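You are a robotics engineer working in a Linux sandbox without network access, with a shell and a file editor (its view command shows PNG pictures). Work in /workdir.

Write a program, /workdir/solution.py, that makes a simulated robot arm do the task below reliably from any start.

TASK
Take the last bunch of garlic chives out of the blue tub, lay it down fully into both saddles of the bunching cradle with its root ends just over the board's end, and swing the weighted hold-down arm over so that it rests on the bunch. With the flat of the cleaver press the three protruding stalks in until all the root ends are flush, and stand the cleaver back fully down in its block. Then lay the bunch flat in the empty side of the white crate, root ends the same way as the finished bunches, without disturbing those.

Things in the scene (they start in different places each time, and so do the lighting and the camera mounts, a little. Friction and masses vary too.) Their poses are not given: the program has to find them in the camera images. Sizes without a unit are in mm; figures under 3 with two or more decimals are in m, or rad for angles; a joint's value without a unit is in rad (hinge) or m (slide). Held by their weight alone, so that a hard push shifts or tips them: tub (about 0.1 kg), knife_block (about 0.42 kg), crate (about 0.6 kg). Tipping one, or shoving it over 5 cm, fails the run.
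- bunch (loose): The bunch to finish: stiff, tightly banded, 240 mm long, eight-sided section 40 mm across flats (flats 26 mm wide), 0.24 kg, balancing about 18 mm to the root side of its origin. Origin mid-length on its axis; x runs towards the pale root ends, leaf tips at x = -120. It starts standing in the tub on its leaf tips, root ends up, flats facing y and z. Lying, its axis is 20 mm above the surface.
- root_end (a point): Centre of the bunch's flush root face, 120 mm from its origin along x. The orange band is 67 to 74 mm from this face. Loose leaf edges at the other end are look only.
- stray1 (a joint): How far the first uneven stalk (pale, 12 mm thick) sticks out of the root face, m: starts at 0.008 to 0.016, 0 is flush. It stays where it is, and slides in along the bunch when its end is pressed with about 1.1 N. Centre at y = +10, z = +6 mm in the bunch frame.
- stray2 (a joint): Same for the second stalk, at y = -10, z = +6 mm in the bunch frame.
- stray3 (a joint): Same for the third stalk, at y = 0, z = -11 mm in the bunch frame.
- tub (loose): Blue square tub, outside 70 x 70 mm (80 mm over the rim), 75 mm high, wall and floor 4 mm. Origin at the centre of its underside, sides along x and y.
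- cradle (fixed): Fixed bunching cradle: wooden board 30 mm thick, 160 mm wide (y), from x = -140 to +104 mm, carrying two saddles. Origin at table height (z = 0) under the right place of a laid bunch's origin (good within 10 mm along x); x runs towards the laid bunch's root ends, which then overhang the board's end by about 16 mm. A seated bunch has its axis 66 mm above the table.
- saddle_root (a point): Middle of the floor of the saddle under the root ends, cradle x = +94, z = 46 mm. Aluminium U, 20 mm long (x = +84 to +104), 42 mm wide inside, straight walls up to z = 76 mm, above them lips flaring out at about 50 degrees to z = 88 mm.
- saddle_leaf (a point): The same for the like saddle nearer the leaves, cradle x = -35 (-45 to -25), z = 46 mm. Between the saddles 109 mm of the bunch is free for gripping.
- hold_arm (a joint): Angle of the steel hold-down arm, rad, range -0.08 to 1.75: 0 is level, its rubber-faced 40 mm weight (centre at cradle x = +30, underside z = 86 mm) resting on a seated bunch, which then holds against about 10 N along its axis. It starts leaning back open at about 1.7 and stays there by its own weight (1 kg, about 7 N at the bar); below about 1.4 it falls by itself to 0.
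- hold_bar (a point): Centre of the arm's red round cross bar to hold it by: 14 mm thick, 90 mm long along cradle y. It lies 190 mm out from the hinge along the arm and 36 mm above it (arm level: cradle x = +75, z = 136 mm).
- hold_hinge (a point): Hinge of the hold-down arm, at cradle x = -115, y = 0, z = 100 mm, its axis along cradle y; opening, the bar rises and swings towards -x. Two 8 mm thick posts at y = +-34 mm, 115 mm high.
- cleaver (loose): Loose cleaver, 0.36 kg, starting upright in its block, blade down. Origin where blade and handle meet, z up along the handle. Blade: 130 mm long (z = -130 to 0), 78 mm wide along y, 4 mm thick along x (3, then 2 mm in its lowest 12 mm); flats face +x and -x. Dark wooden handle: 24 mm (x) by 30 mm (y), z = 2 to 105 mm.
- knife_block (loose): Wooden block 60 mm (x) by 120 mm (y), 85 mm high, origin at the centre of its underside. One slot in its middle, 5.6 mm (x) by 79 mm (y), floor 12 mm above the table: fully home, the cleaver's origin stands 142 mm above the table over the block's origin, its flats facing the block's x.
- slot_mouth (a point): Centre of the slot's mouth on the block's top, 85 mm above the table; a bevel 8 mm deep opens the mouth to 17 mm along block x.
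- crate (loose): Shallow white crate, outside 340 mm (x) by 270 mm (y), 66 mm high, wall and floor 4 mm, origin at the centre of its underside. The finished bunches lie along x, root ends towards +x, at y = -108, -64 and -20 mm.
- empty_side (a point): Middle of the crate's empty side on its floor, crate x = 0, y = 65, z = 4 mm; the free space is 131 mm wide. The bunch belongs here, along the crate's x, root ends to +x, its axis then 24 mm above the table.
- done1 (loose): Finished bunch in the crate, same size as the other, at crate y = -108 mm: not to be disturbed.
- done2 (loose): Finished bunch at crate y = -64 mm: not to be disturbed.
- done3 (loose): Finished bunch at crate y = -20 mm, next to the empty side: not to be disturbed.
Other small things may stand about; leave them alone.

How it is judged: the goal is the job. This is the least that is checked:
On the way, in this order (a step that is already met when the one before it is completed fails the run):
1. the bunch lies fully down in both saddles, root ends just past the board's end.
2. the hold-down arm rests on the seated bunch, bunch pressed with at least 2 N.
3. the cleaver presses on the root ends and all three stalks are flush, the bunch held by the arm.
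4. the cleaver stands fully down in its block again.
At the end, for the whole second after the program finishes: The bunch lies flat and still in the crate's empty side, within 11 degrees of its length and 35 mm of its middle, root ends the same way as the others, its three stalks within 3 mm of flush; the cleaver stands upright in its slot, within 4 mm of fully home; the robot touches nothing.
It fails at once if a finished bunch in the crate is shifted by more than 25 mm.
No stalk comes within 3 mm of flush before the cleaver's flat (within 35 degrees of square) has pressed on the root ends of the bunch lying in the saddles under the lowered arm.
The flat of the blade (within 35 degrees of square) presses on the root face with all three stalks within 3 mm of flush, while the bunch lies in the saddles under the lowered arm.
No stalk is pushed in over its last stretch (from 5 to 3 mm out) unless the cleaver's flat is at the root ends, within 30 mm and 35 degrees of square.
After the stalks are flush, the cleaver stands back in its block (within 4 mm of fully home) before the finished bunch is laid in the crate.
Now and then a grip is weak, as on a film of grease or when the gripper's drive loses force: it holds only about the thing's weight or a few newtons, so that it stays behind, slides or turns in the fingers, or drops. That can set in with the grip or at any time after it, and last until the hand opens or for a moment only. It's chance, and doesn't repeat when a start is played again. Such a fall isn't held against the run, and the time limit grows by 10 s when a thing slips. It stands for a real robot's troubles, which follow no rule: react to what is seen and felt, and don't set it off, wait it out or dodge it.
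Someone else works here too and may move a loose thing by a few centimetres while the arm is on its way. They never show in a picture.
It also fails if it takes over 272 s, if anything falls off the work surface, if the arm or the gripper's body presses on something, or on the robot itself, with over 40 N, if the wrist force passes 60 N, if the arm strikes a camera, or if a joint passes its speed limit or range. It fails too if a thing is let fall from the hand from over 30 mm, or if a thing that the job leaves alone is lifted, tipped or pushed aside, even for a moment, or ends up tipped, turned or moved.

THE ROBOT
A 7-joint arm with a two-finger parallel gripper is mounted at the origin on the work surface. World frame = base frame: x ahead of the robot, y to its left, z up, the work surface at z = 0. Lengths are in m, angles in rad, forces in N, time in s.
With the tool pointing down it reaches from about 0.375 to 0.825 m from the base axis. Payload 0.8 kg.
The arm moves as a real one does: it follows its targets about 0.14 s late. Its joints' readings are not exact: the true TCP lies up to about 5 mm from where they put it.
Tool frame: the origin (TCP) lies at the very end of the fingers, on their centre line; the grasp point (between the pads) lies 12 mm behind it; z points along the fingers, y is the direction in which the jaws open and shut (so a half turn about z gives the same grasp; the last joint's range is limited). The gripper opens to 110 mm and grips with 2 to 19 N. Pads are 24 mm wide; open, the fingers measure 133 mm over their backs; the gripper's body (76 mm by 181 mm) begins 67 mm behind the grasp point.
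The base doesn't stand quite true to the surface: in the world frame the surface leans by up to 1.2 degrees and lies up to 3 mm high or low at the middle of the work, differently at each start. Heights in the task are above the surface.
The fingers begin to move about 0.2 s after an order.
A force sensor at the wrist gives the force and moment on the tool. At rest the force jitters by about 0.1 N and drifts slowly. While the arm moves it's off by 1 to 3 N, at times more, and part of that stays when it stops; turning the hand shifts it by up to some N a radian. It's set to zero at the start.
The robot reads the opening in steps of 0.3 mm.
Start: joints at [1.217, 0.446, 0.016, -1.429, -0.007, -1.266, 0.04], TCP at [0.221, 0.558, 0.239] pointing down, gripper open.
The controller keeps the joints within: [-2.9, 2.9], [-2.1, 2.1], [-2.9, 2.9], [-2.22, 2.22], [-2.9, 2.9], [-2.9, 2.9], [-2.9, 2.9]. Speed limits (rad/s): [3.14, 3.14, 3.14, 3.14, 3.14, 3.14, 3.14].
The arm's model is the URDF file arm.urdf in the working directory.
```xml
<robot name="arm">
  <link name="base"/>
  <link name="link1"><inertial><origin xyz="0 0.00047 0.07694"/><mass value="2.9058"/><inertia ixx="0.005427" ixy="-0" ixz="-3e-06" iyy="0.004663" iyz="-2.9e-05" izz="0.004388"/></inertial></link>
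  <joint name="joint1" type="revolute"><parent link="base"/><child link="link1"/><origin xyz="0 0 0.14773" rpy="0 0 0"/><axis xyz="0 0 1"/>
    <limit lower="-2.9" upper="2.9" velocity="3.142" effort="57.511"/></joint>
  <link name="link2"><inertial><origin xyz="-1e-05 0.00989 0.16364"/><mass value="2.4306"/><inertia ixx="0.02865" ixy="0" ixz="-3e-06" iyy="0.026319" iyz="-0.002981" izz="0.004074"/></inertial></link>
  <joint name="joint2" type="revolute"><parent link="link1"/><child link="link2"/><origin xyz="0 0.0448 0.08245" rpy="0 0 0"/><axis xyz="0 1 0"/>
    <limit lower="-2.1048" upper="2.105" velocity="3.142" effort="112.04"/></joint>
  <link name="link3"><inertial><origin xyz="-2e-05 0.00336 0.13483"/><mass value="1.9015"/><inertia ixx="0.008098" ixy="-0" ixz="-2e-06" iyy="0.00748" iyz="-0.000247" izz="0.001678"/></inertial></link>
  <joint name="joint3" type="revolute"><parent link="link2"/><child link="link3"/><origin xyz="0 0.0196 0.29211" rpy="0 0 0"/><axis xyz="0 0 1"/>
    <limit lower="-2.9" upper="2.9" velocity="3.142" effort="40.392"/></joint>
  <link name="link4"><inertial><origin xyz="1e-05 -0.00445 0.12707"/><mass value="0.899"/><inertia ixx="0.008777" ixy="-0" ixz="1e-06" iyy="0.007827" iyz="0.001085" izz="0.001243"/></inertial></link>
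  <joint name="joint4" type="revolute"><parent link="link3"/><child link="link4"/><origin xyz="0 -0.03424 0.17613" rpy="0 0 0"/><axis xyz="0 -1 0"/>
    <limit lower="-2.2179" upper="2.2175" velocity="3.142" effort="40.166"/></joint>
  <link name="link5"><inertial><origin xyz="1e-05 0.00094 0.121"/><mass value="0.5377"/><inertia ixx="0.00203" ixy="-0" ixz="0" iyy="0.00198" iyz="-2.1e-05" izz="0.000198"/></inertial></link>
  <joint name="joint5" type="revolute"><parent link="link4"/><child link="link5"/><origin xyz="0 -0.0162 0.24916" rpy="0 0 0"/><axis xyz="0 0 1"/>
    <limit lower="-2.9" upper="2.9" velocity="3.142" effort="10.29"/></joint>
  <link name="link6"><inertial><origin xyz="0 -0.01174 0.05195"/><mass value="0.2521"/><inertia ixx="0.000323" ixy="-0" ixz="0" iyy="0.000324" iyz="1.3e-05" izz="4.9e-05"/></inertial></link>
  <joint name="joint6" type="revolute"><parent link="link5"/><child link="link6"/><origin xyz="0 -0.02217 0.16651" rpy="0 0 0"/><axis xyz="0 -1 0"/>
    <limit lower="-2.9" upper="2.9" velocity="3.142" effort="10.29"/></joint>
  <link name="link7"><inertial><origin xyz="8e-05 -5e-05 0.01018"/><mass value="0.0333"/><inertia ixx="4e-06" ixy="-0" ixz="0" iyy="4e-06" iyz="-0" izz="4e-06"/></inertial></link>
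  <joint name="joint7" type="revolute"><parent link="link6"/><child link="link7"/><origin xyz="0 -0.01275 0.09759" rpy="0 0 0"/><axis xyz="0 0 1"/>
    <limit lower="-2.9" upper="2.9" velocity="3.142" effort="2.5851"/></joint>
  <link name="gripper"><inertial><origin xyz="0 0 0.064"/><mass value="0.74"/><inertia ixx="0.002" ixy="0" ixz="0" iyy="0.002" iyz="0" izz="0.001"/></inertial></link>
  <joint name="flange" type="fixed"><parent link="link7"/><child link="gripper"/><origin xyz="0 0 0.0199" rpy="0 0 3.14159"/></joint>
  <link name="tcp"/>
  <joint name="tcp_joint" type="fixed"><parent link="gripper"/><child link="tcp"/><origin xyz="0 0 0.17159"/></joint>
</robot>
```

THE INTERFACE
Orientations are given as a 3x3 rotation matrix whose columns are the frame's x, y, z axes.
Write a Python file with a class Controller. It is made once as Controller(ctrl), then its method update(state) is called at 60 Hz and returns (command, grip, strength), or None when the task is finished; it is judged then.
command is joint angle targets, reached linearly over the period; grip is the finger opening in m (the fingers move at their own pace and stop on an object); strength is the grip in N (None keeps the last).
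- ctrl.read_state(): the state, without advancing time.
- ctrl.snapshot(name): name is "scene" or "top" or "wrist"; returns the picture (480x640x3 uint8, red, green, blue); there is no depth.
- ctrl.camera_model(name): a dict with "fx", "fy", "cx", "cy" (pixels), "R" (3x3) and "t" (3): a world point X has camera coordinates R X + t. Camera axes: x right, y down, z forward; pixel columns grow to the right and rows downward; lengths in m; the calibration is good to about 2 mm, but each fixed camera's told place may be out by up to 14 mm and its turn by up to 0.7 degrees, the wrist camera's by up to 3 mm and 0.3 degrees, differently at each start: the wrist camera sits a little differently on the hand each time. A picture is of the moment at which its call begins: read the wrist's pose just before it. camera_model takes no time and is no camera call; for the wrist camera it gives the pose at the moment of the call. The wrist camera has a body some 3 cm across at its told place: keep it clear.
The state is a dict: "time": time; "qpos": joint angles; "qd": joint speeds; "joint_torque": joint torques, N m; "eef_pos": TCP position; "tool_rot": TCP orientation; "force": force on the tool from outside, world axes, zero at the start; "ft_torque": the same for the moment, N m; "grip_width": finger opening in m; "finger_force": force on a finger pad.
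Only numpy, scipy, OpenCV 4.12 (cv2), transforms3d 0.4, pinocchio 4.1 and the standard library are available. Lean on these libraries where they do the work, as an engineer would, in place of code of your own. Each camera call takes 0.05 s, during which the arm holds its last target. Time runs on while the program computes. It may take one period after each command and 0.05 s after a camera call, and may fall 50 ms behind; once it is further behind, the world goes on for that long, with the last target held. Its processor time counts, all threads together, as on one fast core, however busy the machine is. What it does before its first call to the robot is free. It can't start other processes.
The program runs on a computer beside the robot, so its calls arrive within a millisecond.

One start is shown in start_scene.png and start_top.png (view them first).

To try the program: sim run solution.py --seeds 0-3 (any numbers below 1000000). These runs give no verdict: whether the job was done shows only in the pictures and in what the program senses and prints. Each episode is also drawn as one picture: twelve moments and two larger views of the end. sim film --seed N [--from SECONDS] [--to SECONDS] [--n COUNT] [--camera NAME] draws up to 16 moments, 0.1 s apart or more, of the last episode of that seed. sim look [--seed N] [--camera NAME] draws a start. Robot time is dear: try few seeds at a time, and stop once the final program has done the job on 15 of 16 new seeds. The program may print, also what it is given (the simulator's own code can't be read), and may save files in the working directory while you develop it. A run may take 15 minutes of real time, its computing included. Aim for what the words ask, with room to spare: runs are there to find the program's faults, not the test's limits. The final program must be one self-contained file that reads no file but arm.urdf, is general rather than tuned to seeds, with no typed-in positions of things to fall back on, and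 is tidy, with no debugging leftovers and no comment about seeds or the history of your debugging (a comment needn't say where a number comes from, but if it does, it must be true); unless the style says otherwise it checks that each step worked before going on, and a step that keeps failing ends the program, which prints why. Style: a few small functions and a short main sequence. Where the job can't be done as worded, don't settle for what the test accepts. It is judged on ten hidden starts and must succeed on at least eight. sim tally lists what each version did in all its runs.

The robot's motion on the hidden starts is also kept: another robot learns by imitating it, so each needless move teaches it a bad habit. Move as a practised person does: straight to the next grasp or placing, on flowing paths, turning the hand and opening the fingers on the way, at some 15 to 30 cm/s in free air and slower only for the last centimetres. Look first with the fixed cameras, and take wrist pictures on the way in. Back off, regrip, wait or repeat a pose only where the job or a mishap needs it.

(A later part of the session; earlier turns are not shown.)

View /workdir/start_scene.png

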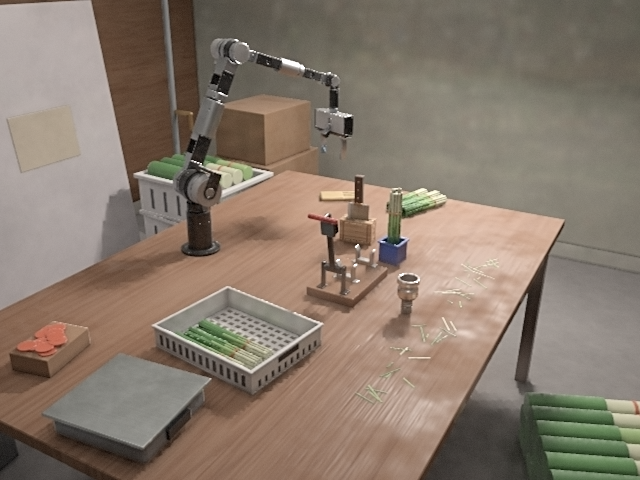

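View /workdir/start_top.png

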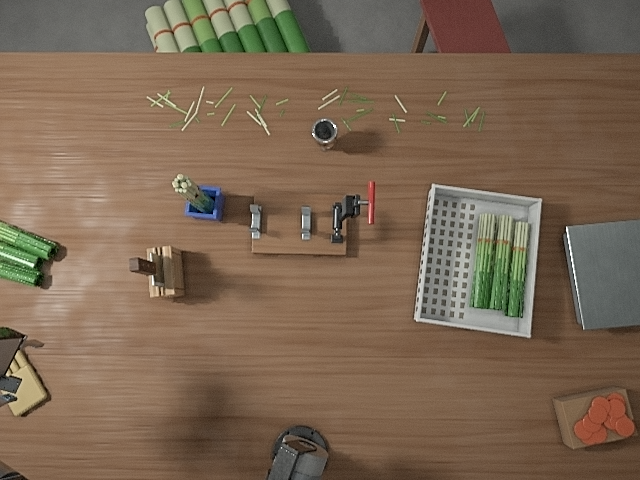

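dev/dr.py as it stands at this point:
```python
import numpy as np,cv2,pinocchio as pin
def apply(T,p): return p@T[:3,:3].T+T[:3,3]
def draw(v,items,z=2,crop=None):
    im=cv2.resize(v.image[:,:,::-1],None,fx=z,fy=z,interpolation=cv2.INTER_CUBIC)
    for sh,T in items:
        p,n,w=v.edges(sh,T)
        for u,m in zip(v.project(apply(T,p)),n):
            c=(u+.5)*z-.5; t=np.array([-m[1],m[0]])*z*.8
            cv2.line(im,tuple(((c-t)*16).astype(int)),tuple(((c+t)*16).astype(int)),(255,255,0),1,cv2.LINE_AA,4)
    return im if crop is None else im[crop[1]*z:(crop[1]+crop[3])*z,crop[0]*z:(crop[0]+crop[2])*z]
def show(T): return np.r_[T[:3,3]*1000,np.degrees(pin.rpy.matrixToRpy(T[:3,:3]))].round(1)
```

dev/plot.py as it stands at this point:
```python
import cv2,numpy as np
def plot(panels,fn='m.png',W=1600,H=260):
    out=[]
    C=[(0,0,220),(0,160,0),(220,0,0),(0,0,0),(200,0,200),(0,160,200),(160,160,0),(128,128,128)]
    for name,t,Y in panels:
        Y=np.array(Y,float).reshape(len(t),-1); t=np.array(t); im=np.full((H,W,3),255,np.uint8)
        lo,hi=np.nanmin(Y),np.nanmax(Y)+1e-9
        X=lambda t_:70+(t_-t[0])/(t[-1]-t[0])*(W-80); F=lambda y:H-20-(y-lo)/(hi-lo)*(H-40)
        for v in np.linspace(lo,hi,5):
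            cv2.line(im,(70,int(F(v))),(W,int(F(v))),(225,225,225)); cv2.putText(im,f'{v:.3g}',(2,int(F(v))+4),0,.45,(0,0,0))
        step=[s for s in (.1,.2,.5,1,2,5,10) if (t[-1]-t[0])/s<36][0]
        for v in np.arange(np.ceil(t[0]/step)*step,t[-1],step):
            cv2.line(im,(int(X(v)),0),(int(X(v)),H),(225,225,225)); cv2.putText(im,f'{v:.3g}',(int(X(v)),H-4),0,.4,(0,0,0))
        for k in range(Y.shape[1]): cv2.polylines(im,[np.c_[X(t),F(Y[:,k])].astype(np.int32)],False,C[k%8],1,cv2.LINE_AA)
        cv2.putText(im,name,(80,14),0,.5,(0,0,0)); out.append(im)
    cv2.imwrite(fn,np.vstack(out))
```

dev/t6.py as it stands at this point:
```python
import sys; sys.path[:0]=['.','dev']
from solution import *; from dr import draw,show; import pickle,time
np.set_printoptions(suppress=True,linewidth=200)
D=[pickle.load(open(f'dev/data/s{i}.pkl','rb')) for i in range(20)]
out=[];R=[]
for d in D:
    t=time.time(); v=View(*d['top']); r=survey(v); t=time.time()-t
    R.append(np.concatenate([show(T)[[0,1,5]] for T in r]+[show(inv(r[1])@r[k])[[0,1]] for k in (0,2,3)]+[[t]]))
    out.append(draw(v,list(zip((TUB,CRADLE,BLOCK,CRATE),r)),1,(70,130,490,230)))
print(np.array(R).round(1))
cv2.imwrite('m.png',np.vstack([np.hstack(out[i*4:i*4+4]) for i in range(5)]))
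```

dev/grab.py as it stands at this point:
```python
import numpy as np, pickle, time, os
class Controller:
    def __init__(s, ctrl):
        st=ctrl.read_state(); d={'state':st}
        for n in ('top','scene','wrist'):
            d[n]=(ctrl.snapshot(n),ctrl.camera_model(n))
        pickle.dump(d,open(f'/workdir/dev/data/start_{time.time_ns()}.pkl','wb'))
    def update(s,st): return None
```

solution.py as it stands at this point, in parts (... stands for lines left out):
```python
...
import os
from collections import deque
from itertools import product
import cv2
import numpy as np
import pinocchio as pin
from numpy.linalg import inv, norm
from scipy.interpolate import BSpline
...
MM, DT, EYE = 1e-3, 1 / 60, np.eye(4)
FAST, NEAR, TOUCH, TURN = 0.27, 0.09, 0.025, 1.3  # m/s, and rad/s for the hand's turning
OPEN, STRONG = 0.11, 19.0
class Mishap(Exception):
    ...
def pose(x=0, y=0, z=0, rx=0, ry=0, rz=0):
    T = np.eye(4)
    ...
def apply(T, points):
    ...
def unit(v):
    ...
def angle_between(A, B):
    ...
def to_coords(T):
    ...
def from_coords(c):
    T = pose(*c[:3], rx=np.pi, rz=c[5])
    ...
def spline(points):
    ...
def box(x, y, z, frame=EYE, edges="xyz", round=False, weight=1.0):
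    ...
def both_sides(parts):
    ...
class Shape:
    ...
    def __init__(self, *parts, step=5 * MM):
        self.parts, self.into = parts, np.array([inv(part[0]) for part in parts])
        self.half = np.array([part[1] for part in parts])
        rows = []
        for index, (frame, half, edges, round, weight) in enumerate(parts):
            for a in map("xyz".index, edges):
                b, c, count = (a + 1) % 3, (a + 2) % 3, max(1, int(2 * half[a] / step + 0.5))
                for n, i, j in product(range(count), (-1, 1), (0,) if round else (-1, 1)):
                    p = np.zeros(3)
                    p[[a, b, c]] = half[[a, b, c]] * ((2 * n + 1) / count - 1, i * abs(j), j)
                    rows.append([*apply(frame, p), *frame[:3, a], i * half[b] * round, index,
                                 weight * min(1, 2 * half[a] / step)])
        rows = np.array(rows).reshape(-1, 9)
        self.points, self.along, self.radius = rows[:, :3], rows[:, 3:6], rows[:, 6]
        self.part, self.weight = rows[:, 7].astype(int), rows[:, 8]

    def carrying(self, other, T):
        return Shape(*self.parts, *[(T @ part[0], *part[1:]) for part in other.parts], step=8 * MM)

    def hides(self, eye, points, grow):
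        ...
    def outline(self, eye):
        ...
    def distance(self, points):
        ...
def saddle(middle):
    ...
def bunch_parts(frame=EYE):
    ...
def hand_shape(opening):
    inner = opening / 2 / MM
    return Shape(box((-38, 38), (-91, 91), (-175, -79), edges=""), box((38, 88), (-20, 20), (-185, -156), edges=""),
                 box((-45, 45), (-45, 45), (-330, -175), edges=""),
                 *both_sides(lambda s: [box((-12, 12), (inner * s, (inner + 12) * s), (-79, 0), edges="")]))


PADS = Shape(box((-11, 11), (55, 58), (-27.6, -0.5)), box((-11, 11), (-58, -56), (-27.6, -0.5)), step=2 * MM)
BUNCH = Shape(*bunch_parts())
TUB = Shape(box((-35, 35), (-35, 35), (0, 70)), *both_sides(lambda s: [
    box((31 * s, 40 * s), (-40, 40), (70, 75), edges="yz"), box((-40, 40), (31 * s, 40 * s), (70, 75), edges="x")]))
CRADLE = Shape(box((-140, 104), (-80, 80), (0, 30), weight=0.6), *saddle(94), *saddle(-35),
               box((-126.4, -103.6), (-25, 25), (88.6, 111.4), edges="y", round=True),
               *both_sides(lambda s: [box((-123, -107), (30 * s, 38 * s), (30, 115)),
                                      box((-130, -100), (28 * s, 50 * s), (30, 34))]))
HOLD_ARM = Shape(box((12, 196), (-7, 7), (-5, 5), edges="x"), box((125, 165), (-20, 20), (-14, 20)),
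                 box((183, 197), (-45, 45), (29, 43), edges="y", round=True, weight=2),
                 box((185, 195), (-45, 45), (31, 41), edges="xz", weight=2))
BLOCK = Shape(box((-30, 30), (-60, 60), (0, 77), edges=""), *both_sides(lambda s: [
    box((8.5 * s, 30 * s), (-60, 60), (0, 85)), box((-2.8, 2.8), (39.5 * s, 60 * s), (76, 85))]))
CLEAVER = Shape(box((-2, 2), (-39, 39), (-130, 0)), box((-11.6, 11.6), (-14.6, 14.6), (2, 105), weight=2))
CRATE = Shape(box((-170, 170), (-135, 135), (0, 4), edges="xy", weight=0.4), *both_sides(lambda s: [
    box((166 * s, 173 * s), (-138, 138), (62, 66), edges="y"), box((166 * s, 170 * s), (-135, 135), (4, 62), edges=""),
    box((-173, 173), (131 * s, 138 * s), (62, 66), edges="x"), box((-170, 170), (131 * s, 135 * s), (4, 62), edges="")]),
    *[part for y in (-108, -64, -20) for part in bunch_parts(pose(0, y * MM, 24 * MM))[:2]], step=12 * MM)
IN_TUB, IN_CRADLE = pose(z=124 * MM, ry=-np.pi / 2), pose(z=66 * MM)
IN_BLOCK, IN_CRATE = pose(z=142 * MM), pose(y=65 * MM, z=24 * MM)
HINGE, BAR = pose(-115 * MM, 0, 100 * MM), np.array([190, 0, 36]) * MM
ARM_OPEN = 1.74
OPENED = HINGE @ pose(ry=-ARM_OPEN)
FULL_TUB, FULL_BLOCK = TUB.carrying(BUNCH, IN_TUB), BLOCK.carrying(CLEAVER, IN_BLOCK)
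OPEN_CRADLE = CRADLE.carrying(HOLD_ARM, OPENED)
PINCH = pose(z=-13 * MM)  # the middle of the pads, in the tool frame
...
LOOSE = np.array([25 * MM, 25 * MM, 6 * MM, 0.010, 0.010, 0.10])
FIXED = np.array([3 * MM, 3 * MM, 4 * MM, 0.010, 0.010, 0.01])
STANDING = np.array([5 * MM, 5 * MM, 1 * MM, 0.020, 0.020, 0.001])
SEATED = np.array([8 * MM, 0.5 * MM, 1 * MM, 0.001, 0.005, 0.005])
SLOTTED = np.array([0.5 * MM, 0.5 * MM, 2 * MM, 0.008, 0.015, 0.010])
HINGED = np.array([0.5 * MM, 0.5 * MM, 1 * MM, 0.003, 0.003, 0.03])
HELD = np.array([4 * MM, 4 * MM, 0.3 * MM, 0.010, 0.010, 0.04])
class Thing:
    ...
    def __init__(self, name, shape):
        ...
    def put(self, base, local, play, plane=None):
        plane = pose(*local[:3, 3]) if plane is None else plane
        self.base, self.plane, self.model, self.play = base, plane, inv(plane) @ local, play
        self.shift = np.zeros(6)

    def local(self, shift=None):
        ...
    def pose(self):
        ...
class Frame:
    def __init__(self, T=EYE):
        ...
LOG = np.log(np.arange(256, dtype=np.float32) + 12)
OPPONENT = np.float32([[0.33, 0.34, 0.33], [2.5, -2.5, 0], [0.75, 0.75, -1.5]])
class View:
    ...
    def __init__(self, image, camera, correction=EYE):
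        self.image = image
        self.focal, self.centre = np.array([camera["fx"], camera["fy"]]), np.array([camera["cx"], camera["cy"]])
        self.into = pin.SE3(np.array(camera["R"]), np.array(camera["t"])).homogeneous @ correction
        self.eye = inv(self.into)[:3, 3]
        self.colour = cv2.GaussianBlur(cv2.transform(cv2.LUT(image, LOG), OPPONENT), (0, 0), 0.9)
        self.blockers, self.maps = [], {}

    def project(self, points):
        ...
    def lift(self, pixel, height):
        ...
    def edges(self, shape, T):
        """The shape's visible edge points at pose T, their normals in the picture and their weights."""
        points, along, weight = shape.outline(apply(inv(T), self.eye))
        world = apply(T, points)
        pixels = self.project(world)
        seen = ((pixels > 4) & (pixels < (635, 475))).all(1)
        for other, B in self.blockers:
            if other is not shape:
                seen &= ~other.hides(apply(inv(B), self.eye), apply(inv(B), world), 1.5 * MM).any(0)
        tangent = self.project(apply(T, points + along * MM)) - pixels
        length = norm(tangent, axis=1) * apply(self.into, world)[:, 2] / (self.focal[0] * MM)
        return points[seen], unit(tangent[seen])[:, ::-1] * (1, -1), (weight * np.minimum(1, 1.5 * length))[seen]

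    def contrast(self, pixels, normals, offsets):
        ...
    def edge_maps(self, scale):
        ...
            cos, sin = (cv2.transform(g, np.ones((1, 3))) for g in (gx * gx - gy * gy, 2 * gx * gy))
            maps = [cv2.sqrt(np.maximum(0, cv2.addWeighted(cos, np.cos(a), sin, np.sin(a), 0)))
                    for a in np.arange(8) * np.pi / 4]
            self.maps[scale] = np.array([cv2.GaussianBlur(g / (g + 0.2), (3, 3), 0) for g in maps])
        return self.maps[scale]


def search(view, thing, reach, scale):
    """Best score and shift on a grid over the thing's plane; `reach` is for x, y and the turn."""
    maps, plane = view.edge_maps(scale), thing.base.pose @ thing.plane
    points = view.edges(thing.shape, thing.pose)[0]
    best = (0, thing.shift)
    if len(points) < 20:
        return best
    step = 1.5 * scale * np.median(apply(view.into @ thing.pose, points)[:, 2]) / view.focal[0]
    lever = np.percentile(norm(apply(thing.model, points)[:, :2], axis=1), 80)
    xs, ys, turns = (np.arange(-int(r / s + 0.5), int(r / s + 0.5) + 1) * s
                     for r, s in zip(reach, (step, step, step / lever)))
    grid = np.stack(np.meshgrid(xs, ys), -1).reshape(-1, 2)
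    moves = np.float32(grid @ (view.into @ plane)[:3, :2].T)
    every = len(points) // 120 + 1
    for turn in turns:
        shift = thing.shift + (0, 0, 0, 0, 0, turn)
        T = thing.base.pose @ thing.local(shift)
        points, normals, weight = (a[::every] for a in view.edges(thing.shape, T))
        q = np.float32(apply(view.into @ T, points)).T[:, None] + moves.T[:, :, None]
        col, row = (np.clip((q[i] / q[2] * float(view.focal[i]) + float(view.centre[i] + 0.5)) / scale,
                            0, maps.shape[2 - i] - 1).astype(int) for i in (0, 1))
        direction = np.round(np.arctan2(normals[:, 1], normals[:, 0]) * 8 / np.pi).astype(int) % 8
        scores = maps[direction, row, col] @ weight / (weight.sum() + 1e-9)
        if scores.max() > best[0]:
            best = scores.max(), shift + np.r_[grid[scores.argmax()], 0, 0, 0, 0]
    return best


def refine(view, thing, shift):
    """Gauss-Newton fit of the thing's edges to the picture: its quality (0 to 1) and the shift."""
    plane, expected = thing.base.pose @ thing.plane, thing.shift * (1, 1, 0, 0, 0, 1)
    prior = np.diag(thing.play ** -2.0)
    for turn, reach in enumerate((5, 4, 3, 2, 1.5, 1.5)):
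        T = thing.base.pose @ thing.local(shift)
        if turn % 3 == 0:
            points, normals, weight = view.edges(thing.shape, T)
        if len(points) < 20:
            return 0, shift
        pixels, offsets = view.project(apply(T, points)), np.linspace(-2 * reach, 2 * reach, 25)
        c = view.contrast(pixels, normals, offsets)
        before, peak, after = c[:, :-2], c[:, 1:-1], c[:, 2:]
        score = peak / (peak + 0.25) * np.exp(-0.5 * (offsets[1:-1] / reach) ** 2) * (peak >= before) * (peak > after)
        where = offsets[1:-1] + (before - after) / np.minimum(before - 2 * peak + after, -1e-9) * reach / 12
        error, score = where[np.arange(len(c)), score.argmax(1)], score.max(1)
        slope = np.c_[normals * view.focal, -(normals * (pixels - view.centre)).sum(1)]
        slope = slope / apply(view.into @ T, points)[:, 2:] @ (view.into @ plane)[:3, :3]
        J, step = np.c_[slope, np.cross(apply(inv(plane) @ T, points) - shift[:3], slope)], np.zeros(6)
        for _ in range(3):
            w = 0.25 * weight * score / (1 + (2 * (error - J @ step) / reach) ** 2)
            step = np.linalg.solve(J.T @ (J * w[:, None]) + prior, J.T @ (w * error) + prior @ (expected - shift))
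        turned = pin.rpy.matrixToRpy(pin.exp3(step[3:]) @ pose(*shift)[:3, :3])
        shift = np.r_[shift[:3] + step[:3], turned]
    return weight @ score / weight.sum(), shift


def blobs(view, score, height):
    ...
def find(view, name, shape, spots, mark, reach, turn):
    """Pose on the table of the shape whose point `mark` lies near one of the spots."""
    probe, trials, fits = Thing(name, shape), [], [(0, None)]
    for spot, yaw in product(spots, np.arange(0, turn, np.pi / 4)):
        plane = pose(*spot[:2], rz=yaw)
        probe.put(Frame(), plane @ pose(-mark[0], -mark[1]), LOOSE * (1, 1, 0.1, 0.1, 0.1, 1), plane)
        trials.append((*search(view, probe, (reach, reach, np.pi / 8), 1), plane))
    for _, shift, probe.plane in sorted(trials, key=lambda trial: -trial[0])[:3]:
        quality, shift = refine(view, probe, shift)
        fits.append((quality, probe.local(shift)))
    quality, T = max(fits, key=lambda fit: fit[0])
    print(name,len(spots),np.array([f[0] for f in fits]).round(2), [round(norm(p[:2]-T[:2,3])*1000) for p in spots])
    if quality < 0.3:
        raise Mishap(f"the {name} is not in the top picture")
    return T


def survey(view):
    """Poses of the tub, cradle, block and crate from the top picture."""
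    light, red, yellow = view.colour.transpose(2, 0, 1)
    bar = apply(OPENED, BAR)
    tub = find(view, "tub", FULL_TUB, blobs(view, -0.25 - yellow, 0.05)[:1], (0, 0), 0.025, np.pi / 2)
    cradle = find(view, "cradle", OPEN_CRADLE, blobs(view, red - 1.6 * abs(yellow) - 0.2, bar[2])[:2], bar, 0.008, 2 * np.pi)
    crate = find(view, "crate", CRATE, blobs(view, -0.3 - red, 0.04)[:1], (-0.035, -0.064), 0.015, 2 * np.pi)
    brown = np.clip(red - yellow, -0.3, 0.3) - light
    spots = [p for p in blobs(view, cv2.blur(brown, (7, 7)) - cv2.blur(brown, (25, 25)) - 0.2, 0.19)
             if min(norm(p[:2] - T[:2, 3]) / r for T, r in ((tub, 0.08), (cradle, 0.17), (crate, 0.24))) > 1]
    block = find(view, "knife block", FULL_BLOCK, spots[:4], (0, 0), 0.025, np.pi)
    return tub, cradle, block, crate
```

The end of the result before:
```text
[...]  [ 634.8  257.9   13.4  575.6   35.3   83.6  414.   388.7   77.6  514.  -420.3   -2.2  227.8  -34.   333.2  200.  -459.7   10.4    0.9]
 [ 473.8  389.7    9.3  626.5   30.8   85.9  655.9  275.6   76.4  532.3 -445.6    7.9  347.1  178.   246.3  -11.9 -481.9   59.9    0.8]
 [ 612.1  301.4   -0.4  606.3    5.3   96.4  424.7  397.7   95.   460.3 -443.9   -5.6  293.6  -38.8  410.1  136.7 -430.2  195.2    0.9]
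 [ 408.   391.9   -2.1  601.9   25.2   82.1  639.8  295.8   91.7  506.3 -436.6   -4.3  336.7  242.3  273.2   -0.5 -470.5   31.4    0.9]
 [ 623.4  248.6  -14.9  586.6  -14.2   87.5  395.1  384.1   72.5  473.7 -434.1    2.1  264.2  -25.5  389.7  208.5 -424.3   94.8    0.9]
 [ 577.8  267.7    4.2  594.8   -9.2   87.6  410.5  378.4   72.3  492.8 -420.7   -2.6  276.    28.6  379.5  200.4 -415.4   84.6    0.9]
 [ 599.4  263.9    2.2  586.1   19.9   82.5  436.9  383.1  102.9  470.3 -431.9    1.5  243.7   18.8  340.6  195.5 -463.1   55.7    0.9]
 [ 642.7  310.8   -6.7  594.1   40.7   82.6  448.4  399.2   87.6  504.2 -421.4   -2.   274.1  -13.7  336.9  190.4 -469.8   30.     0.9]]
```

```bash
cd /workdir; python3 - <<'E'
s=open('/workdir/solution.py').read()
s=s.replace('''    print(name,len(spots),np.array([f[0] for f in fits]).round(2), [round(norm(p[:2]-T[:2,3])*1000) for p in spots])
''','')
s=s.replace("brown = np.clip(red - yellow, -0.3, 0.3) - light","brown = np.clip(np.median(light[::8, ::8]) - light, 0, 1) * (1 + np.clip(4 * (red - yellow), -0.5, 1))")
s=s.replace("(25, 25)) - 0.2, 0.19)","(25, 25)) - 0.15, 0.19)").replace("spots[:4], (0, 0), 0.025","spots[:3], (0, 0), 0.035")
s=s.replace("""        self.parts, self.into = parts, np.array([inv(part[0]) for part in parts])
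""","""        self.into = np.array([inv(part[0]) for part in parts])
""")
s=s.replace('''        return Shape(*self.parts, *[(T @ part[0], *part[1:]) for part in other.parts], step=8 * MM)
''','''        """This shape joined with another that stands at T."""
        both = Shape()
        added = dict(into=other.into @ inv(T), half=other.half, points=apply(T, other.points),
                     along=other.along @ T[:3, :3].T, radius=other.radius, part=other.part + len(self.half),
                     weight=other.weight)
        for field, values in added.items():
            setattr(both, field, np.concatenate([getattr(self, field), values]))
        return both
''')
s=s.replace('''        for other, B in self.blockers:
            if other is not shape:
                seen &= ~other.hides(apply(inv(B), self.eye), apply(inv(B), world), 1.5 * MM).any(0)
''','''        if self.blockers:
            seen &= ~self.blockers.hides(self.eye, world, 1.5 * MM).any(0)
''').replace("self.blockers, self.maps = [], {}","self.blockers, self.maps = None, {}")
s=s.replace("def search(view, thing, reach, scale)","def search(view, thing, shape, reach, scale)").replace("def refine(view, thing, shift)","def refine(view, thing, shape, shift)")
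s=s.replace("view.edges(thing.shape,","view.edges(shape,").replace("search(view, probe, (","search(view, probe, shape, (").replace("refine(view, probe, shift)","refine(view, probe, shape, shift)")
s=s.replace('''    return tub, cradle, block, crate
''','''    return tub, cradle, block @ pose(rz=np.pi * (block[:3, 0] @ cradle[:3, 0] < 0)), crate


def track(view, thing, things, hand):
    """Fit one thing, with whatever it carries, to a wrist picture. Yields to spread the work."""
    shape, view.blockers = thing.shape, hand
    for other in things:
        if other.base is thing:
            shape = shape.carrying(other.shape, other.local())
        elif other is not thing:
            view.blockers = view.blockers.carrying(other.shape, other.pose)
    if len(view.edges(shape, thing.pose)[0]) < 50:
        return
    quality, shift = refine(view, thing, shape, thing.shift)
    yield
    guess = search(view, thing, shape, 2 * thing.play[[0, 1, 5]], 3)[1]
    if norm(apply(thing.local(guess) - thing.local(shift), shape.points[::20]), axis=1).max() > 4 * MM:
        yield
        other_quality, other_shift = refine(view, thing, shape, guess)
        if other_quality > 1.1 * quality:
            quality, shift = other_quality, other_shift
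    thing.quality = quality
    if quality > 0.28:
        thing.shift = shift
''')
s=s.replace("self.shift = np.zeros(6)\n","self.shift, self.quality = np.zeros(6), 0\n")
s+='''

# ---------------------------------------------------------------- moving

SMOOTH = np.convolve(np.ones(11), np.ones(11)) / 121


class Robot:
    """Follows hand poses through a smoothing filter, feels forces and watches things on the way."""

    def __init__(self, ctrl, things):
        self.model = pin.buildModelFromUrdf(os.path.join(os.path.dirname(os.path.abspath(__file__)), "arm.urdf"))
        self.data, self.tcp = self.model.createData(), self.model.getFrameId("tcp")
        self.ctrl, self.things, self.state = ctrl, things, ctrl.read_state()
        self.q, self.target = np.array(self.state["qpos"]), to_coords(self.pose)
        self.trail = deque([self.target] * len(SMOOTH), len(SMOOTH))
        self.forces, self.zero, self.give = deque([np.zeros(3)], 15), np.zeros(3), np.zeros(3)
        self.opening, self.held, self.grasped = OPEN, None, 0
        self.hand, self.mount = Frame(self.pose), EYE  # the hand at the last picture; its camera's error
        self.watch()

    @property
    def pose(self):
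        return pin.SE3(np.array(self.state["tool_rot"]), np.array(self.state["eef_pos"])).homogeneous

    @property
    def force(self):
        return np.mean(list(self.forces)[-4:], axis=0) - self.zero

    def tare(self):
        self.zero = np.mean(self.forces, axis=0)

    def solve(self, T):
        """Joint angles for a hand pose, near the last ones and with the elbow drawn upright."""
        q, upright = self.q, np.array([0, 0, -0.01 * self.q[2], 0, 0, 0, 0])
        for _ in range(3):
            J = pin.computeFrameJacobian(self.model, self.data, q, self.tcp, pin.LOCAL_WORLD_ALIGNED)
            pin.framesForwardKinematics(self.model, self.data, q)
            now = self.data.oMf[self.tcp]
            error = np.r_[T[:3, 3] - now.translation, pin.log3(T[:3, :3] @ now.rotation.T)]
            q = q + upright + J.T @ np.linalg.solve(J @ J.T + 1e-4 * np.eye(6), error - J @ upright)
            q = np.clip(q, self.model.lowerPositionLimit + 0.04, self.model.upperPositionLimit - 0.04)
        return self.q + (q - self.q) / max(1, abs(q - self.q).max() / (2.3 * DT))

    def tick(self):
        self.trail.append(self.target)
        self.q = self.solve(from_coords(SMOOTH @ self.trail + np.r_[self.give, 0, 0, 0]))
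        yield self.q, self.opening, STRONG
        self.forces.append(self.state["force"])
        if self.held and self.state["grip_width"] < self.grasped - 8 * MM:
            raise Mishap(f"the {self.held.name} slipped out of the fingers")
        next(self.watcher, None)

    def wait(self, seconds, until=lambda: False):
        for _ in range(round(seconds / DT)):
            if until():
                return True
            yield from self.tick()
        return False

    def halt(self):
        """Stop where the hand is."""
        self.target, self.give = to_coords(self.pose), np.zeros(3)
        self.trail.extend([self.target] * len(SMOOTH))

    def follow(self, points, speed, until=lambda: False, soft=None, ease=None, linger=0):
        """Run along the spline of points(), which may change on the way; True if stopped by until().

        The hand gives way to forces along the unit vectors `soft`, and slows to `ease` at both ends.
        """
        s = 0
        while s < 1 or linger > 0:
            path = spline(points())
            rate, limit = path(s, 1), speed
            if ease:
                limit = min(speed, ease + 3.5 * norm(path([0, 1])[:, :3] - self.target[:3], axis=1).min())
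            linger -= DT * (s == 1)
            s = min(1, s + DT / max(norm(rate[:3]) / limit, norm(rate[3:]) / TURN, 0.1))
            self.target = path(s)
            for axis in [] if soft is None else soft:
                push = self.force @ axis
                self.give = self.give + axis * np.clip(push - np.clip(push, -1.2, 1.2), -12, 12) * 1.0 * MM * DT
            yield from self.tick()
            if until():
                self.halt()
                return True
        return False

    def go(self, *goals, speed=NEAR, **options):
        """Move by way of some hand poses."""
        self.merge()
        points = [self.target, *map(to_coords, goals)]
        return (yield from self.follow(lambda: points, speed, **options))

    def merge(self):
        """Make what the hand has given way part of its target."""
        give, self.give = np.r_[self.give, 0, 0, 0], np.zeros(3)
        self.target, self.trail = self.target + give, deque([c + give for c in self.trail], len(SMOOTH))

    def crowding(self, poses, load=None, ignore=()):
        """How badly the hand, with its load, comes near other things at these poses."""
        shape = hand_shape(self.opening if load is None else self.grasped)
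        if load is not None:
            shape = shape.carrying(load.shape, load.local())
        clouds = [apply(t.pose, t.shape.points[::3]) for t in self.things if t is not load and t not in ignore]
        points, total = np.vstack(clouds), 0
        for T in poses:
            local = apply(inv(T), points)
            near = local[(abs(local + (0, 0, 0.08)) < (0.2, 0.14, 0.29)).all(1)]
            total += max(0, 1 - shape.distance(near) / 0.04) ** 2 if len(near) else 0
        return total

    def fly(self, goal, leave, arrive, ignore=()):
        """One flowing arc to goal(), setting off along `leave`, coming in from `arrive`, clear of things."""
        self.merge()
        start, leave, arrive = self.target, np.r_[leave, 0, 0, 0], np.r_[arrive, 0, 0, 0]

        def points(up, inward):
            end = to_coords(goal())
            middle = (start + leave + end + arrive) / 2
            middle[:3] += np.r_[-inward * unit(middle[:2]), up]
            return [start, start + leave, middle, end + arrive, end]

        def cost(detour):
            path = spline(points(*detour))(np.linspace(0.1, 0.9, 13))
            cramped = np.maximum(0, 0.4 - norm(path[:, :2], axis=1)).sum()
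            length = norm(np.diff(path[:, :3], axis=0), axis=1).sum()
            return self.crowding(map(from_coords, path), self.held, ignore) + 3 * length + 5 * cramped

        detour = min(product((0, 0.05, 0.11, 0.18), (0, 0.08, 0.16)), key=cost)
        yield from self.follow(lambda: points(*detour), FAST, ease=0.06)

    def view(self):
        self.hand.pose, camera = self.pose, self.ctrl.camera_model("wrist")
        return View(self.ctrl.snapshot("wrist"), camera, self.hand.pose @ self.mount @ inv(self.hand.pose))

    def calibrate(self):
        """Find how the wrist camera sits from where it sees the open pads."""
        pads, view = Thing("pads", PADS), self.view()
        pads.put(self.hand, EYE, np.array([4 * MM] * 3 + [1e-4] * 3))
        pads.shift = search(view, pads, PADS, (6 * MM, 5 * MM, 0), 2)[1]
        for _ in range(2):
            pads.shift = refine(view, pads, PADS, pads.shift)[1]
        self.mount = pads.local()

    def looking(self, things):
        view, hand = self.view(), Shape().carrying(hand_shape(self.state["grip_width"]), self.pose)
        for thing in things:
            yield from track(view, thing, self.things, hand)
            yield

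    def watch(self, *things):
        """Keep fitting these things to wrist pictures while moving."""
        def watcher():
            while things:
                due = self.state["time"] + 0.5
                yield from self.looking(things)
                while self.state["time"] < due:
                    yield
        self.watcher = watcher()

    def look(self, *things):
        self.watch()
        for _ in self.looking(things):
            yield from self.tick()

    def close(self, thing, width):
        self.opening = 0
        yield from self.wait(0.35)
        yield from self.wait(1.5, lambda: self.state["finger_force"] > 0.8 * STRONG)
        self.grasped = self.state["grip_width"]
        if abs(self.grasped - width) > 5 * MM:
            raise Mishap(f"the fingers closed to {self.grasped / MM:.0f} mm on the {thing.name}")
        self.held = thing

    def release(self, opening):
        self.held, self.opening = None, opening
        yield from self.wait(1, lambda: self.state["grip_width"] > min(opening - MM, self.grasped + 8 * MM))


# ---------------------------------------------------------------- the job

UP = np.array([0, 0, 1.0])
PADS_PLANE = PINCH @ pose(rx=np.pi / 2)


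def bunch_grasp(tilt, x=18 * MM):
    """The hand in the bunch's frame: across it, leaning towards the root ends."""
    return pose(x, ry=tilt) @ pose(rx=np.pi) @ inv(PINCH)


class Controller:
    def __init__(self, ctrl):
        self.things = [Thing(*t) for t in (("tub", TUB), ("cradle", CRADLE), ("knife block", BLOCK), ("crate", CRATE),
                                           ("bunch", BUNCH), ("cleaver", CLEAVER), ("hold-down arm", HOLD_ARM))]
        self.tub, self.cradle, self.block, self.crate, self.bunch, self.cleaver, self.arm = self.things
        self.ctrl, self.robot, self.job = ctrl, Robot(ctrl, self.things), self.main()

    def update(self, state):
        self.robot.state = state
        return next(self.job, None)

    def main(self):
        try:
            self.find_things()
            yield from self.bunch_into_cradle()
            yield from self.swing_arm(0)
            yield from self.press_stalks()
            yield from self.stand_cleaver()
            yield from self.swing_arm(ARM_OPEN)
            yield from self.bunch_into_crate()
        except Mishap as why:
            print("Giving up:", why)

    def find_things(self):
        self.robot.calibrate()
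        for thing, T in zip(self.things, survey(View(self.ctrl.snapshot("top"), self.ctrl.camera_model("top")))):
            thing.put(Frame(), T, LOOSE)
        self.bunch.put(self.tub, IN_TUB, STANDING)
        self.cleaver.put(self.block, IN_BLOCK, SLOTTED, pose(z=50 * MM))
        self.set_arm(ARM_OPEN)

    def set_arm(self, angle):
        self.arm.put(self.cradle, HINGE @ pose(ry=-angle), HINGED, HINGE @ pose(rx=np.pi / 2))

    def take(self, thing, grasp, width, leave, arrive):
        r = self.robot
        r.watch(thing.base, thing)
        yield from r.fly(lambda: thing.pose @ grasp, leave, arrive, [thing])
        r.watch()
        yield from r.wait(0.15)
        yield from r.close(thing, width)

    def carrying(self, thing, base, local):
        """The hand pose that brings the held thing to `local` on the base."""
        return base.pose @ local @ inv(thing.local())

    def bunch_into_cradle(self):
        r, bunch, cradle = self.robot, self.bunch, self.cradle

        def cost(option):
            roll, tilt = option
            T, there = bunch.pose @ pose(rx=roll) @ bunch_grasp(tilt), cradle.pose @ pose(0.024, 0, 0.1) @ bunch_grasp(tilt)
            before = pose(*(0.06 * UP - 0.04 * T[:3, 2])) @ T
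            return angle_between(T, there) + abs(np.sin(2 * roll)) + 3 * r.crowding([before, T, there], ignore=[bunch]) + abs(tilt - 0.45)
        rolls = sorted(np.arange(4) * np.pi / 2, key=lambda a: (bunch.pose @ pose(rx=a))[:3, 2] @ cradle.pose[:3, 0])[0]
        roll, tilt = min(product(rolls + np.array([0, -0.2, 0.2]), (0.3, 0.45, 0.6)), key=cost)
        print("roll", roll, "tilt", tilt)
        grasp = bunch_grasp(tilt)
        T = bunch.pose @ pose(rx=roll) @ grasp
        yield from self.take(bunch, pose(rx=roll) @ grasp, 40 * MM, 0.05 * UP, 0.09 * UP - 0.06 * T[:3, 2])
        bunch.put(r.hand, inv(grasp), HELD, PADS_PLANE)
        yield from r.go(pose(*0.06 * UP) @ r.pose, speed=0.15)
        r.watch(bunch, cradle)
        at = lambda x, z: self.carrying(bunch, cradle, pose(x * MM, 0, z * MM) @ IN_CRADLE)
        yield from r.fly(lambda: at(22, 50), 0.06 * UP, 0.08 * UP)
        cradle.play = FIXED
        yield from r.follow(lambda a=r.target: [a, to_coords(at(22, 36))], 0.05)
        r.watch()
        r.tare()
        x, y, z = cradle.pose[:3, :3].T
        yield from r.go(at(22, 7), speed=0.06, soft=[y], until=lambda: r.force @ z > 12)
        yield from r.follow(lambda a=r.target: [a, to_coords(at(22, -8))], TOUCH, lambda: r.force @ z > 4, [y], linger=0.5)
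        print("down", (inv(cradle.pose) @ r.pose @ bunch.local())[:3, 3] / MM)
        yield from r.go(pose(*(-20 * MM * x + 0.5 * MM * z)) @ r.pose, speed=0.05, soft=[y], linger=0.25)
        T = inv(cradle.pose) @ r.pose @ bunch.local()
        bunch.put(cradle, pose(T[0, 3]) @ IN_CRADLE, SEATED)
        yield from r.release(OPEN)
        yield from r.look(cradle, bunch)
        print("seated", bunch.local()[:3, 3] / MM, bunch.quality)
        for thing in (self.tub, self.block, self.crate):
            T = inv(cradle.pose) @ thing.pose
            thing.put(Frame(cradle.pose), pose(*T[:2, 3], rz=np.arctan2(T[1, 0], T[0, 0])), LOOSE * (1, 1, 0.5, 0.5, 0.5, 1))

    def swing_arm(self, goal):
        r, arm, cradle = self.robot, self.arm, self.cradle
        at = lambda local: cradle.pose @ pose(*apply(local, BAR), rx=np.pi) @ inv(PINCH)
        r.opening = OPEN
        r.watch(cradle, arm)
        yield from r.fly(lambda: at(arm.local()), 0.07 * UP, 0.07 * UP)
        r.watch()
        yield from r.wait(0.15)
        r.tare()
        yield from r.close(arm, 90 * MM)
        start = ARM_OPEN - goal + arm.shift[5]
        print("arm from", start)
        arc = [r.target] + [to_coords(at(HINGE @ pose(ry=-a))) for a in np.linspace(start, goal, 14)[1:]]
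        yield from r.follow(lambda: arc, 0.2, ease=0.03, linger=0.4)
        self.set_arm(goal)
        yield from r.release(OPEN)
        yield from r.look(cradle, arm)
        print("arm", arm.shift, arm.quality)

    def press_stalks(self):
        r, cleaver, cradle = self.robot, self.cleaver, self.cradle
        grasp = min((pose(z=46 * MM, rx=np.pi, rz=a) @ inv(PINCH) for a in (-np.pi / 2, np.pi / 2)),
                    key=lambda g: -(cleaver.pose @ g)[:2, 0] @ cleaver.pose[:2, 3])
        yield from self.take(cleaver, grasp, 24 * MM, 0.07 * UP, 0.13 * UP)
        cleaver.put(r.hand, inv(grasp), HELD, PADS_PLANE)
        r.tare()
        x, y, z = self.block.pose[:3, :3].T
        yield from r.go(pose(*0.075 * z) @ r.pose, speed=0.13, soft=[x, y])
        at = lambda gap: self.carrying(cleaver, cradle, pose(self.bunch.local()[0, 3] + (122 + gap) * MM, 0, 0.142))
        r.watch(cleaver, cradle, self.bunch)
        yield from r.fly(lambda: at(25), 0.04 * UP, 0.12 * UP)
        r.watch()
        yield from r.go(at(19), speed=TOUCH)
        r.tare()
        x = cradle.pose[:3, 0]
        yield from r.go(at(-8), speed=0.015, until=lambda: r.force @ x > 6.5, linger=0.5)
        print("pressed", (inv(at(0)) @ r.pose)[:3, 3] / MM)
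        yield from r.look(cleaver, cradle, self.bunch)
        yield from r.go(pose(*0.012 * x) @ r.pose, speed=0.06)

    def stand_cleaver(self):
        r, cleaver, block = self.robot, self.cleaver, self.block
        side = np.sign(r.pose[:3, 0] @ block.pose[:3, 1])
        at = lambda lean, y, z: self.carrying(cleaver, block, pose(0, side * y * MM, z * MM, rx=-side * lean) @ pose(0, -side * 39 * MM, 130 * MM))
        r.watch(cleaver, block)
        yield from r.fly(lambda: at(0.14, 35.5, 105), 0.12 * UP, 0.04 * UP)
        yield from r.follow(lambda a=r.target: [a, to_coords(at(0.14, 35.5, 93))], 0.04)
        r.watch()
        r.tare()
        x, y, z = block.pose[:3, :3].T
        blocked = lambda: r.force @ z > 7
        way = [(0.14, 35.5, 78), (0.14, 40.3, 79), (0.14, 40, 77), (0.08, 39.3, 70), (0, 39, 60)]
        stopped = yield from r.go(*[at(*w) for w in way], speed=0.04, soft=[x], until=blocked)
        stopped = stopped or (yield from r.follow(lambda a=r.target: [a, to_coords(at(0, 39, 20))], NEAR, blocked, [x, y]))
        stopped = stopped or (yield from r.follow(lambda a=r.target: [a, to_coords(at(0, 39, 4))], TOUCH, blocked, [x, y], linger=0.5))
        print("home", stopped, (inv(block.pose) @ r.pose @ cleaver.local())[:3, 3] / MM)
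        cleaver.put(block, IN_BLOCK, SLOTTED, pose(z=50 * MM))
        yield from r.release(OPEN)
        yield from r.look(block, cleaver)
        yield from r.go(pose(*0.04 * UP) @ r.pose, speed=0.2)

    def bunch_into_crate(self):
        r, bunch, crate = self.robot, self.bunch, self.crate
        grasp = bunch_grasp(0)
        yield from self.take(bunch, grasp, 40 * MM, 0.05 * UP + 0.06 * self.cradle.pose[:3, 0], 0.12 * UP)
        bunch.put(r.hand, inv(grasp), HELD, PADS_PLANE)
        x, y, z = self.cradle.pose[:3, :3].T
        r.tare()
        yield from r.go(pose(*(0.022 * x + MM * z)) @ r.pose, pose(*(0.022 * x + 0.004 * z)) @ r.pose, pose(*(0.024 * x + 0.04 * z)) @ r.pose, soft=[y])
        at = lambda z: self.carrying(bunch, crate, pose(z=z * MM) @ IN_CRATE)
        r.watch(bunch, crate)
        yield from r.fly(lambda: at(22), 0.06 * UP, 0.14 * UP)
        r.watch()
        yield from r.go(at(10), speed=0.04)
        r.tare()
        yield from r.go(at(-10), speed=TOUCH, until=lambda: r.force[2] > 4, linger=0.5)
        print("crate", (inv(crate.pose) @ r.pose @ bunch.local())[:3, 3] / MM)
        bunch.put(crate, IN_CRATE, STANDING)
        yield from r.release(0.07)
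        yield from r.go(pose(*0.09 * UP) @ r.pose, speed=0.2, linger=0.4)
'''
s=s.replace("self.into = np.array([inv(part[0]) for part in parts])\n        self.half = np.array([part[1] for part in parts])","self.into = np.array([inv(part[0]) for part in parts]).reshape(-1, 4, 4)\n        self.half = np.array([part[1] for part in parts]).reshape(-1, 3)")
s=s.replace("box((38, 88), (-20, 20), (-185, -156)","box((38, 88), (-20, 20), (-185, -156)")
open('/workdir/solution.py','w').write(s)
E
cat > dev/wrap.py <<'E'
# development wrapper: runs solution.py and records what it senses
import sys, os, pickle, time, zlib, traceback, json
sys.path[:0]=['/workdir','/workdir/dev']
import numpy as np, cv2
import solution as S
from dr import draw, show
np.set_printoptions(suppress=True,linewidth=200,precision=2)
CFG=json.load(open('/workdir/dev/cfg.json')) if os.path.exists('/workdir/dev/cfg.json') else {}
REC={'log':[],'fits':[],'pics':[],'cpu':[]}
NOW=[0]
_track=S.track
def track(view,thing,things,*a):
    before=thing.pose; t=NOW[0]; q0=thing.quality; thing.quality=-1
    yield from _track(view,thing,things,*a)
    REC['fits'].append(dict(t=t,name=thing.name,pic=view.idx,q=thing.quality,before=before,pose=thing.pose,local=thing.local(),shift=thing.shift.copy(),shape=thing.shape,blockers=view.blockers,base=getattr(thing.base,'name','')))
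    if thing.quality==-1: thing.quality=q0
S.track=track
_init=S.View.__init__
def init(self,image,camera,*a):
    _init(self,image,camera,*a); self.idx=len(REC['pics']); REC['pics'].append((image,camera,a,NOW[0]))
S.View.__init__=init
_print=print
S.print=lambda *a:_print(f'[{NOW[0]:.1f}]',*a)
class Controller(S.Controller):
    def update(self,st):
        NOW[0]=st['time']; t=time.process_time()
        try: r=super().update(st)
        except Exception: traceback.print_exc(file=sys.stdout); r=None
        R=self.robot
        REC['log'].append(dict(st=st,q=R.q,target=R.target,give=R.give,zero=R.zero,cpu=time.process_time()-t,held=R.held and R.held.name,opening=R.opening))
        if r is None or st['time']>CFG.get('stop',250):
            pickle.dump(REC,open('/workdir/dev/data/last.pkl','wb')); return None
        f=CFG.get('fault')
        if f and f[0]<st['time']<f[1]: r=(r[0],r[1] if f[2]>0 else st['grip_width']+.004,max(2,f[2]))
        return r
E
cat > dev/run.sh <<'E'
#!/bin/bash
cd /workdir
for s in "$@"; do sim run dev/wrap.py --seeds $s | grep -v '^1 run'; mv dev/data/last.pkl dev/data/r$s.pkl 2>/dev/null; done
E
chmod +x dev/run.sh
cat > dev/an.py <<'E'
import sys; sys.path[:0]=['/workdir','/workdir/dev']
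import pickle,numpy as np,cv2,solution as S
from dr import *; from plot import plot
np.set_printoptions(suppress=True,linewidth=200,precision=2)
R=pickle.load(open(f'/workdir/dev/data/r{sys.argv[1]}.pkl','rb')); mode=sys.argv[2]
a,b=(float(x) for x in sys.argv[3:5]) if len(sys.argv)>4 else (0,999)
if mode=='plot':
    L=[l for l in R['log'] if a<=l['st']['time']<=b]; t=np.array([l['st']['time'] for l in L]); g=lambda k:np.array([l['st'][k] for l in L])
    P=g('eef_pos')
    plot([('speed',t[1:],np.linalg.norm(np.diff(P,axis=0),axis=1)/np.diff(t)),('pos',t,P-P[0] if b<900 else P),('force',t,g('force')),('torque',t,g('ft_torque')),('grip mm, finger N',t,np.c_[g('grip_width')*1000,g('finger_force')*5]),('q',t,g('qpos')),('give',t,[l['give']*1000 for l in L]),('dt, cpu',t[1:],np.clip(np.c_[np.diff(t),[l['cpu'] for l in L[:-1]]],0,.2))],'/workdir/m.png',1800,200)
if mode=='fits':
    for f in R['fits']:
        if a<=f['t']<=b and f['q']>=0: print(f"{f['t']:.1f} p{f['pic']} {f['name'][:8]:8s} q={f['q']:.2f}",show(f['pose']),(f['shift']*[1e3,1e3,1e3,57.3,57.3,57.3]).round(1))
if mode=='pics':
    out=[]; st=int(sys.argv[5]) if len(sys.argv)>5 else 1
    for i,(im,cam,ar,t) in enumerate(R['pics']):
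        if a<=t<=b:
            v=S.View(im,cam,*ar); o=im[:,:,::-1].copy(); txt=f'{i} t={t:.1f}'
            for f in R['fits']:
                if f['pic']==i and f['q']>=0:
                    v.blockers=f['blockers']; v.image=o[:,:,::-1]; o=draw(v,[(f['shape'],f['pose'])],1); txt+=f" {f['name'][:6]} {f['q']:.2f}"
            cv2.putText(o,txt,(5,20),0,.6,(255,255,255),2); out.append(o)
    out=out[::st][:12]
    while len(out)%3: out.append(out[0]*0)
    cv2.imwrite('/workdir/m2.png',np.vstack([np.hstack(out[i:i+3]) for i in range(0,len(out),3)]))
E
OMP_NUM_THREADS=1 python3 dev/t6.py | cut -c1-120 | head -20; echo '{"stop":16}' > dev/cfg.json; dev/run.sh 0
```

```text
[[ 468.7  381.3    0.   607.9  -13.4   81.5  651.4  293.6  101.4  487.9 -404.8    2.6  369.7  196.1  310.1    2.4 -404.8
 [ 582.1  314.2    1.4  581.1   45.9   98.   418.5  408.3   83.9  493.7 -406.1   -5.6  265.5  -38.5  381.5  110.4 -435.3
 [ 638.5  283.2   -9.1  589.2   -9.8   82.8  457.8  358.1   87.5  526.4 -430.1   -6.9  296.9  -12.1  348.4  176.6 -424.9
 [ 425.5  360.2    8.5  564.8  -25.9   90.8  595.   261.8   88.1  494.5 -442.5   -8.   388.   133.8  287.2  -34.3 -415.6
 [ 420.1  387.7   11.   607.8    2.    82.7  611.5  293.2   86.9  476.5 -433.3   -3.   358.6  235.3  289.3   33.5 -448.5
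 [ 427.5  364.   -17.6  608.    16.4   85.3  643.   278.8   87.3  505.9 -441.3    5.5  331.7  208.2  264.3  -13.5 -464.5
 [ 592.3  252.9   -2.8  588.6  -13.1   88.3  434.1  377.1   74.4  491.5 -456.5   -5.6  266.     4.2  385.4  166.  -446.1
 [ 610.9  263.3   10.3  596.4   22.4   85.1  448.4  338.5   82.3  492.  -440.9    2.3  241.3    6.1  302.4  174.4 -470.4
 [ 428.5  360.9  -14.8  582.2   21.2   94.8  618.5  255.4   79.1  470.7 -452.4    1.6  351.5  124.5  230.3  -55.9 -462.5
 [ 628.9  279.3  -18.   627.1   -7.5   94.5  473.3  397.5   73.   528.6 -422.1    7.   285.7  -24.   415.7  121.9 -405.7
 [ 411.7  387.    -3.7  617.2  -16.1   84.2  642.5  292.4   92.2  476.4 -436.9   -3.1  380.5  245.   309.5    5.8 -432.8
 [ 436.1  341.7   13.2  551.2    0.5   82.1  603.   267.7   95.6  480.8 -442.6    6.6  322.1  160.9  271.7  -14.6 -448.6
 [ 635.1  258.    14.6  575.7   35.3   83.6  413.9  388.7   77.2  514.  -420.3   -2.2  228.   -34.2  333.2  200.1 -459.7
 [ 473.5  389.7   12.2  626.4   30.9   85.9  656.1  275.7   76.1  532.3 -445.6    7.9  346.9  178.4  246.3  -11.9 -482. 
 [ 612.2  301.6   -0.4  606.2    5.3   96.5  424.5  397.6   95.2  460.3 -443.9   -5.6  293.7  -39.2  410.2  136.5 -430. 
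 [ 408.1  392.    -2.   601.9   25.3   82.1  640.   295.8   91.9  506.3 -436.6   -4.3  336.6  242.4  273.2   -0.6 -470.6
 [ 623.2  248.7  -16.6  586.6  -14.1   87.5  394.   382.7   78.5  473.7 -434.1    2.1  264.2  -25.1  388.   209.8 -424.4
 [ 577.9  274.2    7.6  594.7   -9.2   87.7  410.2  378.3   76.3  492.8 -420.7   -2.6  282.5   28.4  379.7  200.2 -415.3
 [ 595.5  263.7    6.8  585.9   19.5   82.2  437.   383.1  103.5  470.3 -431.9    1.5  243.2   23.5  340.1  196.8 -463. 
 [ 642.9  310.7   -7.1  593.9   40.7   82.5  448.4  399.2   87.5  504.2 -421.4   -2.   274.   -13.3  336.4  191.1 -469.9
seed 0: stopped at 3.43 s: joint 7 passed its speed limit (3.43 s, 1.3 s of it while the program computed)
  peaks (forces smoothed over 0.04 s; joint_speed as a share of its limit): {'wrist_N': 56.09, 'joint_speed': 1.12}
  printed:
    [0.0] roll 1.5707963267948966 tilt 0.45
seed 0 drawn, picture: /workdir/pics/film_25_0.png
```

View /workdir/pics/film_25_0.png

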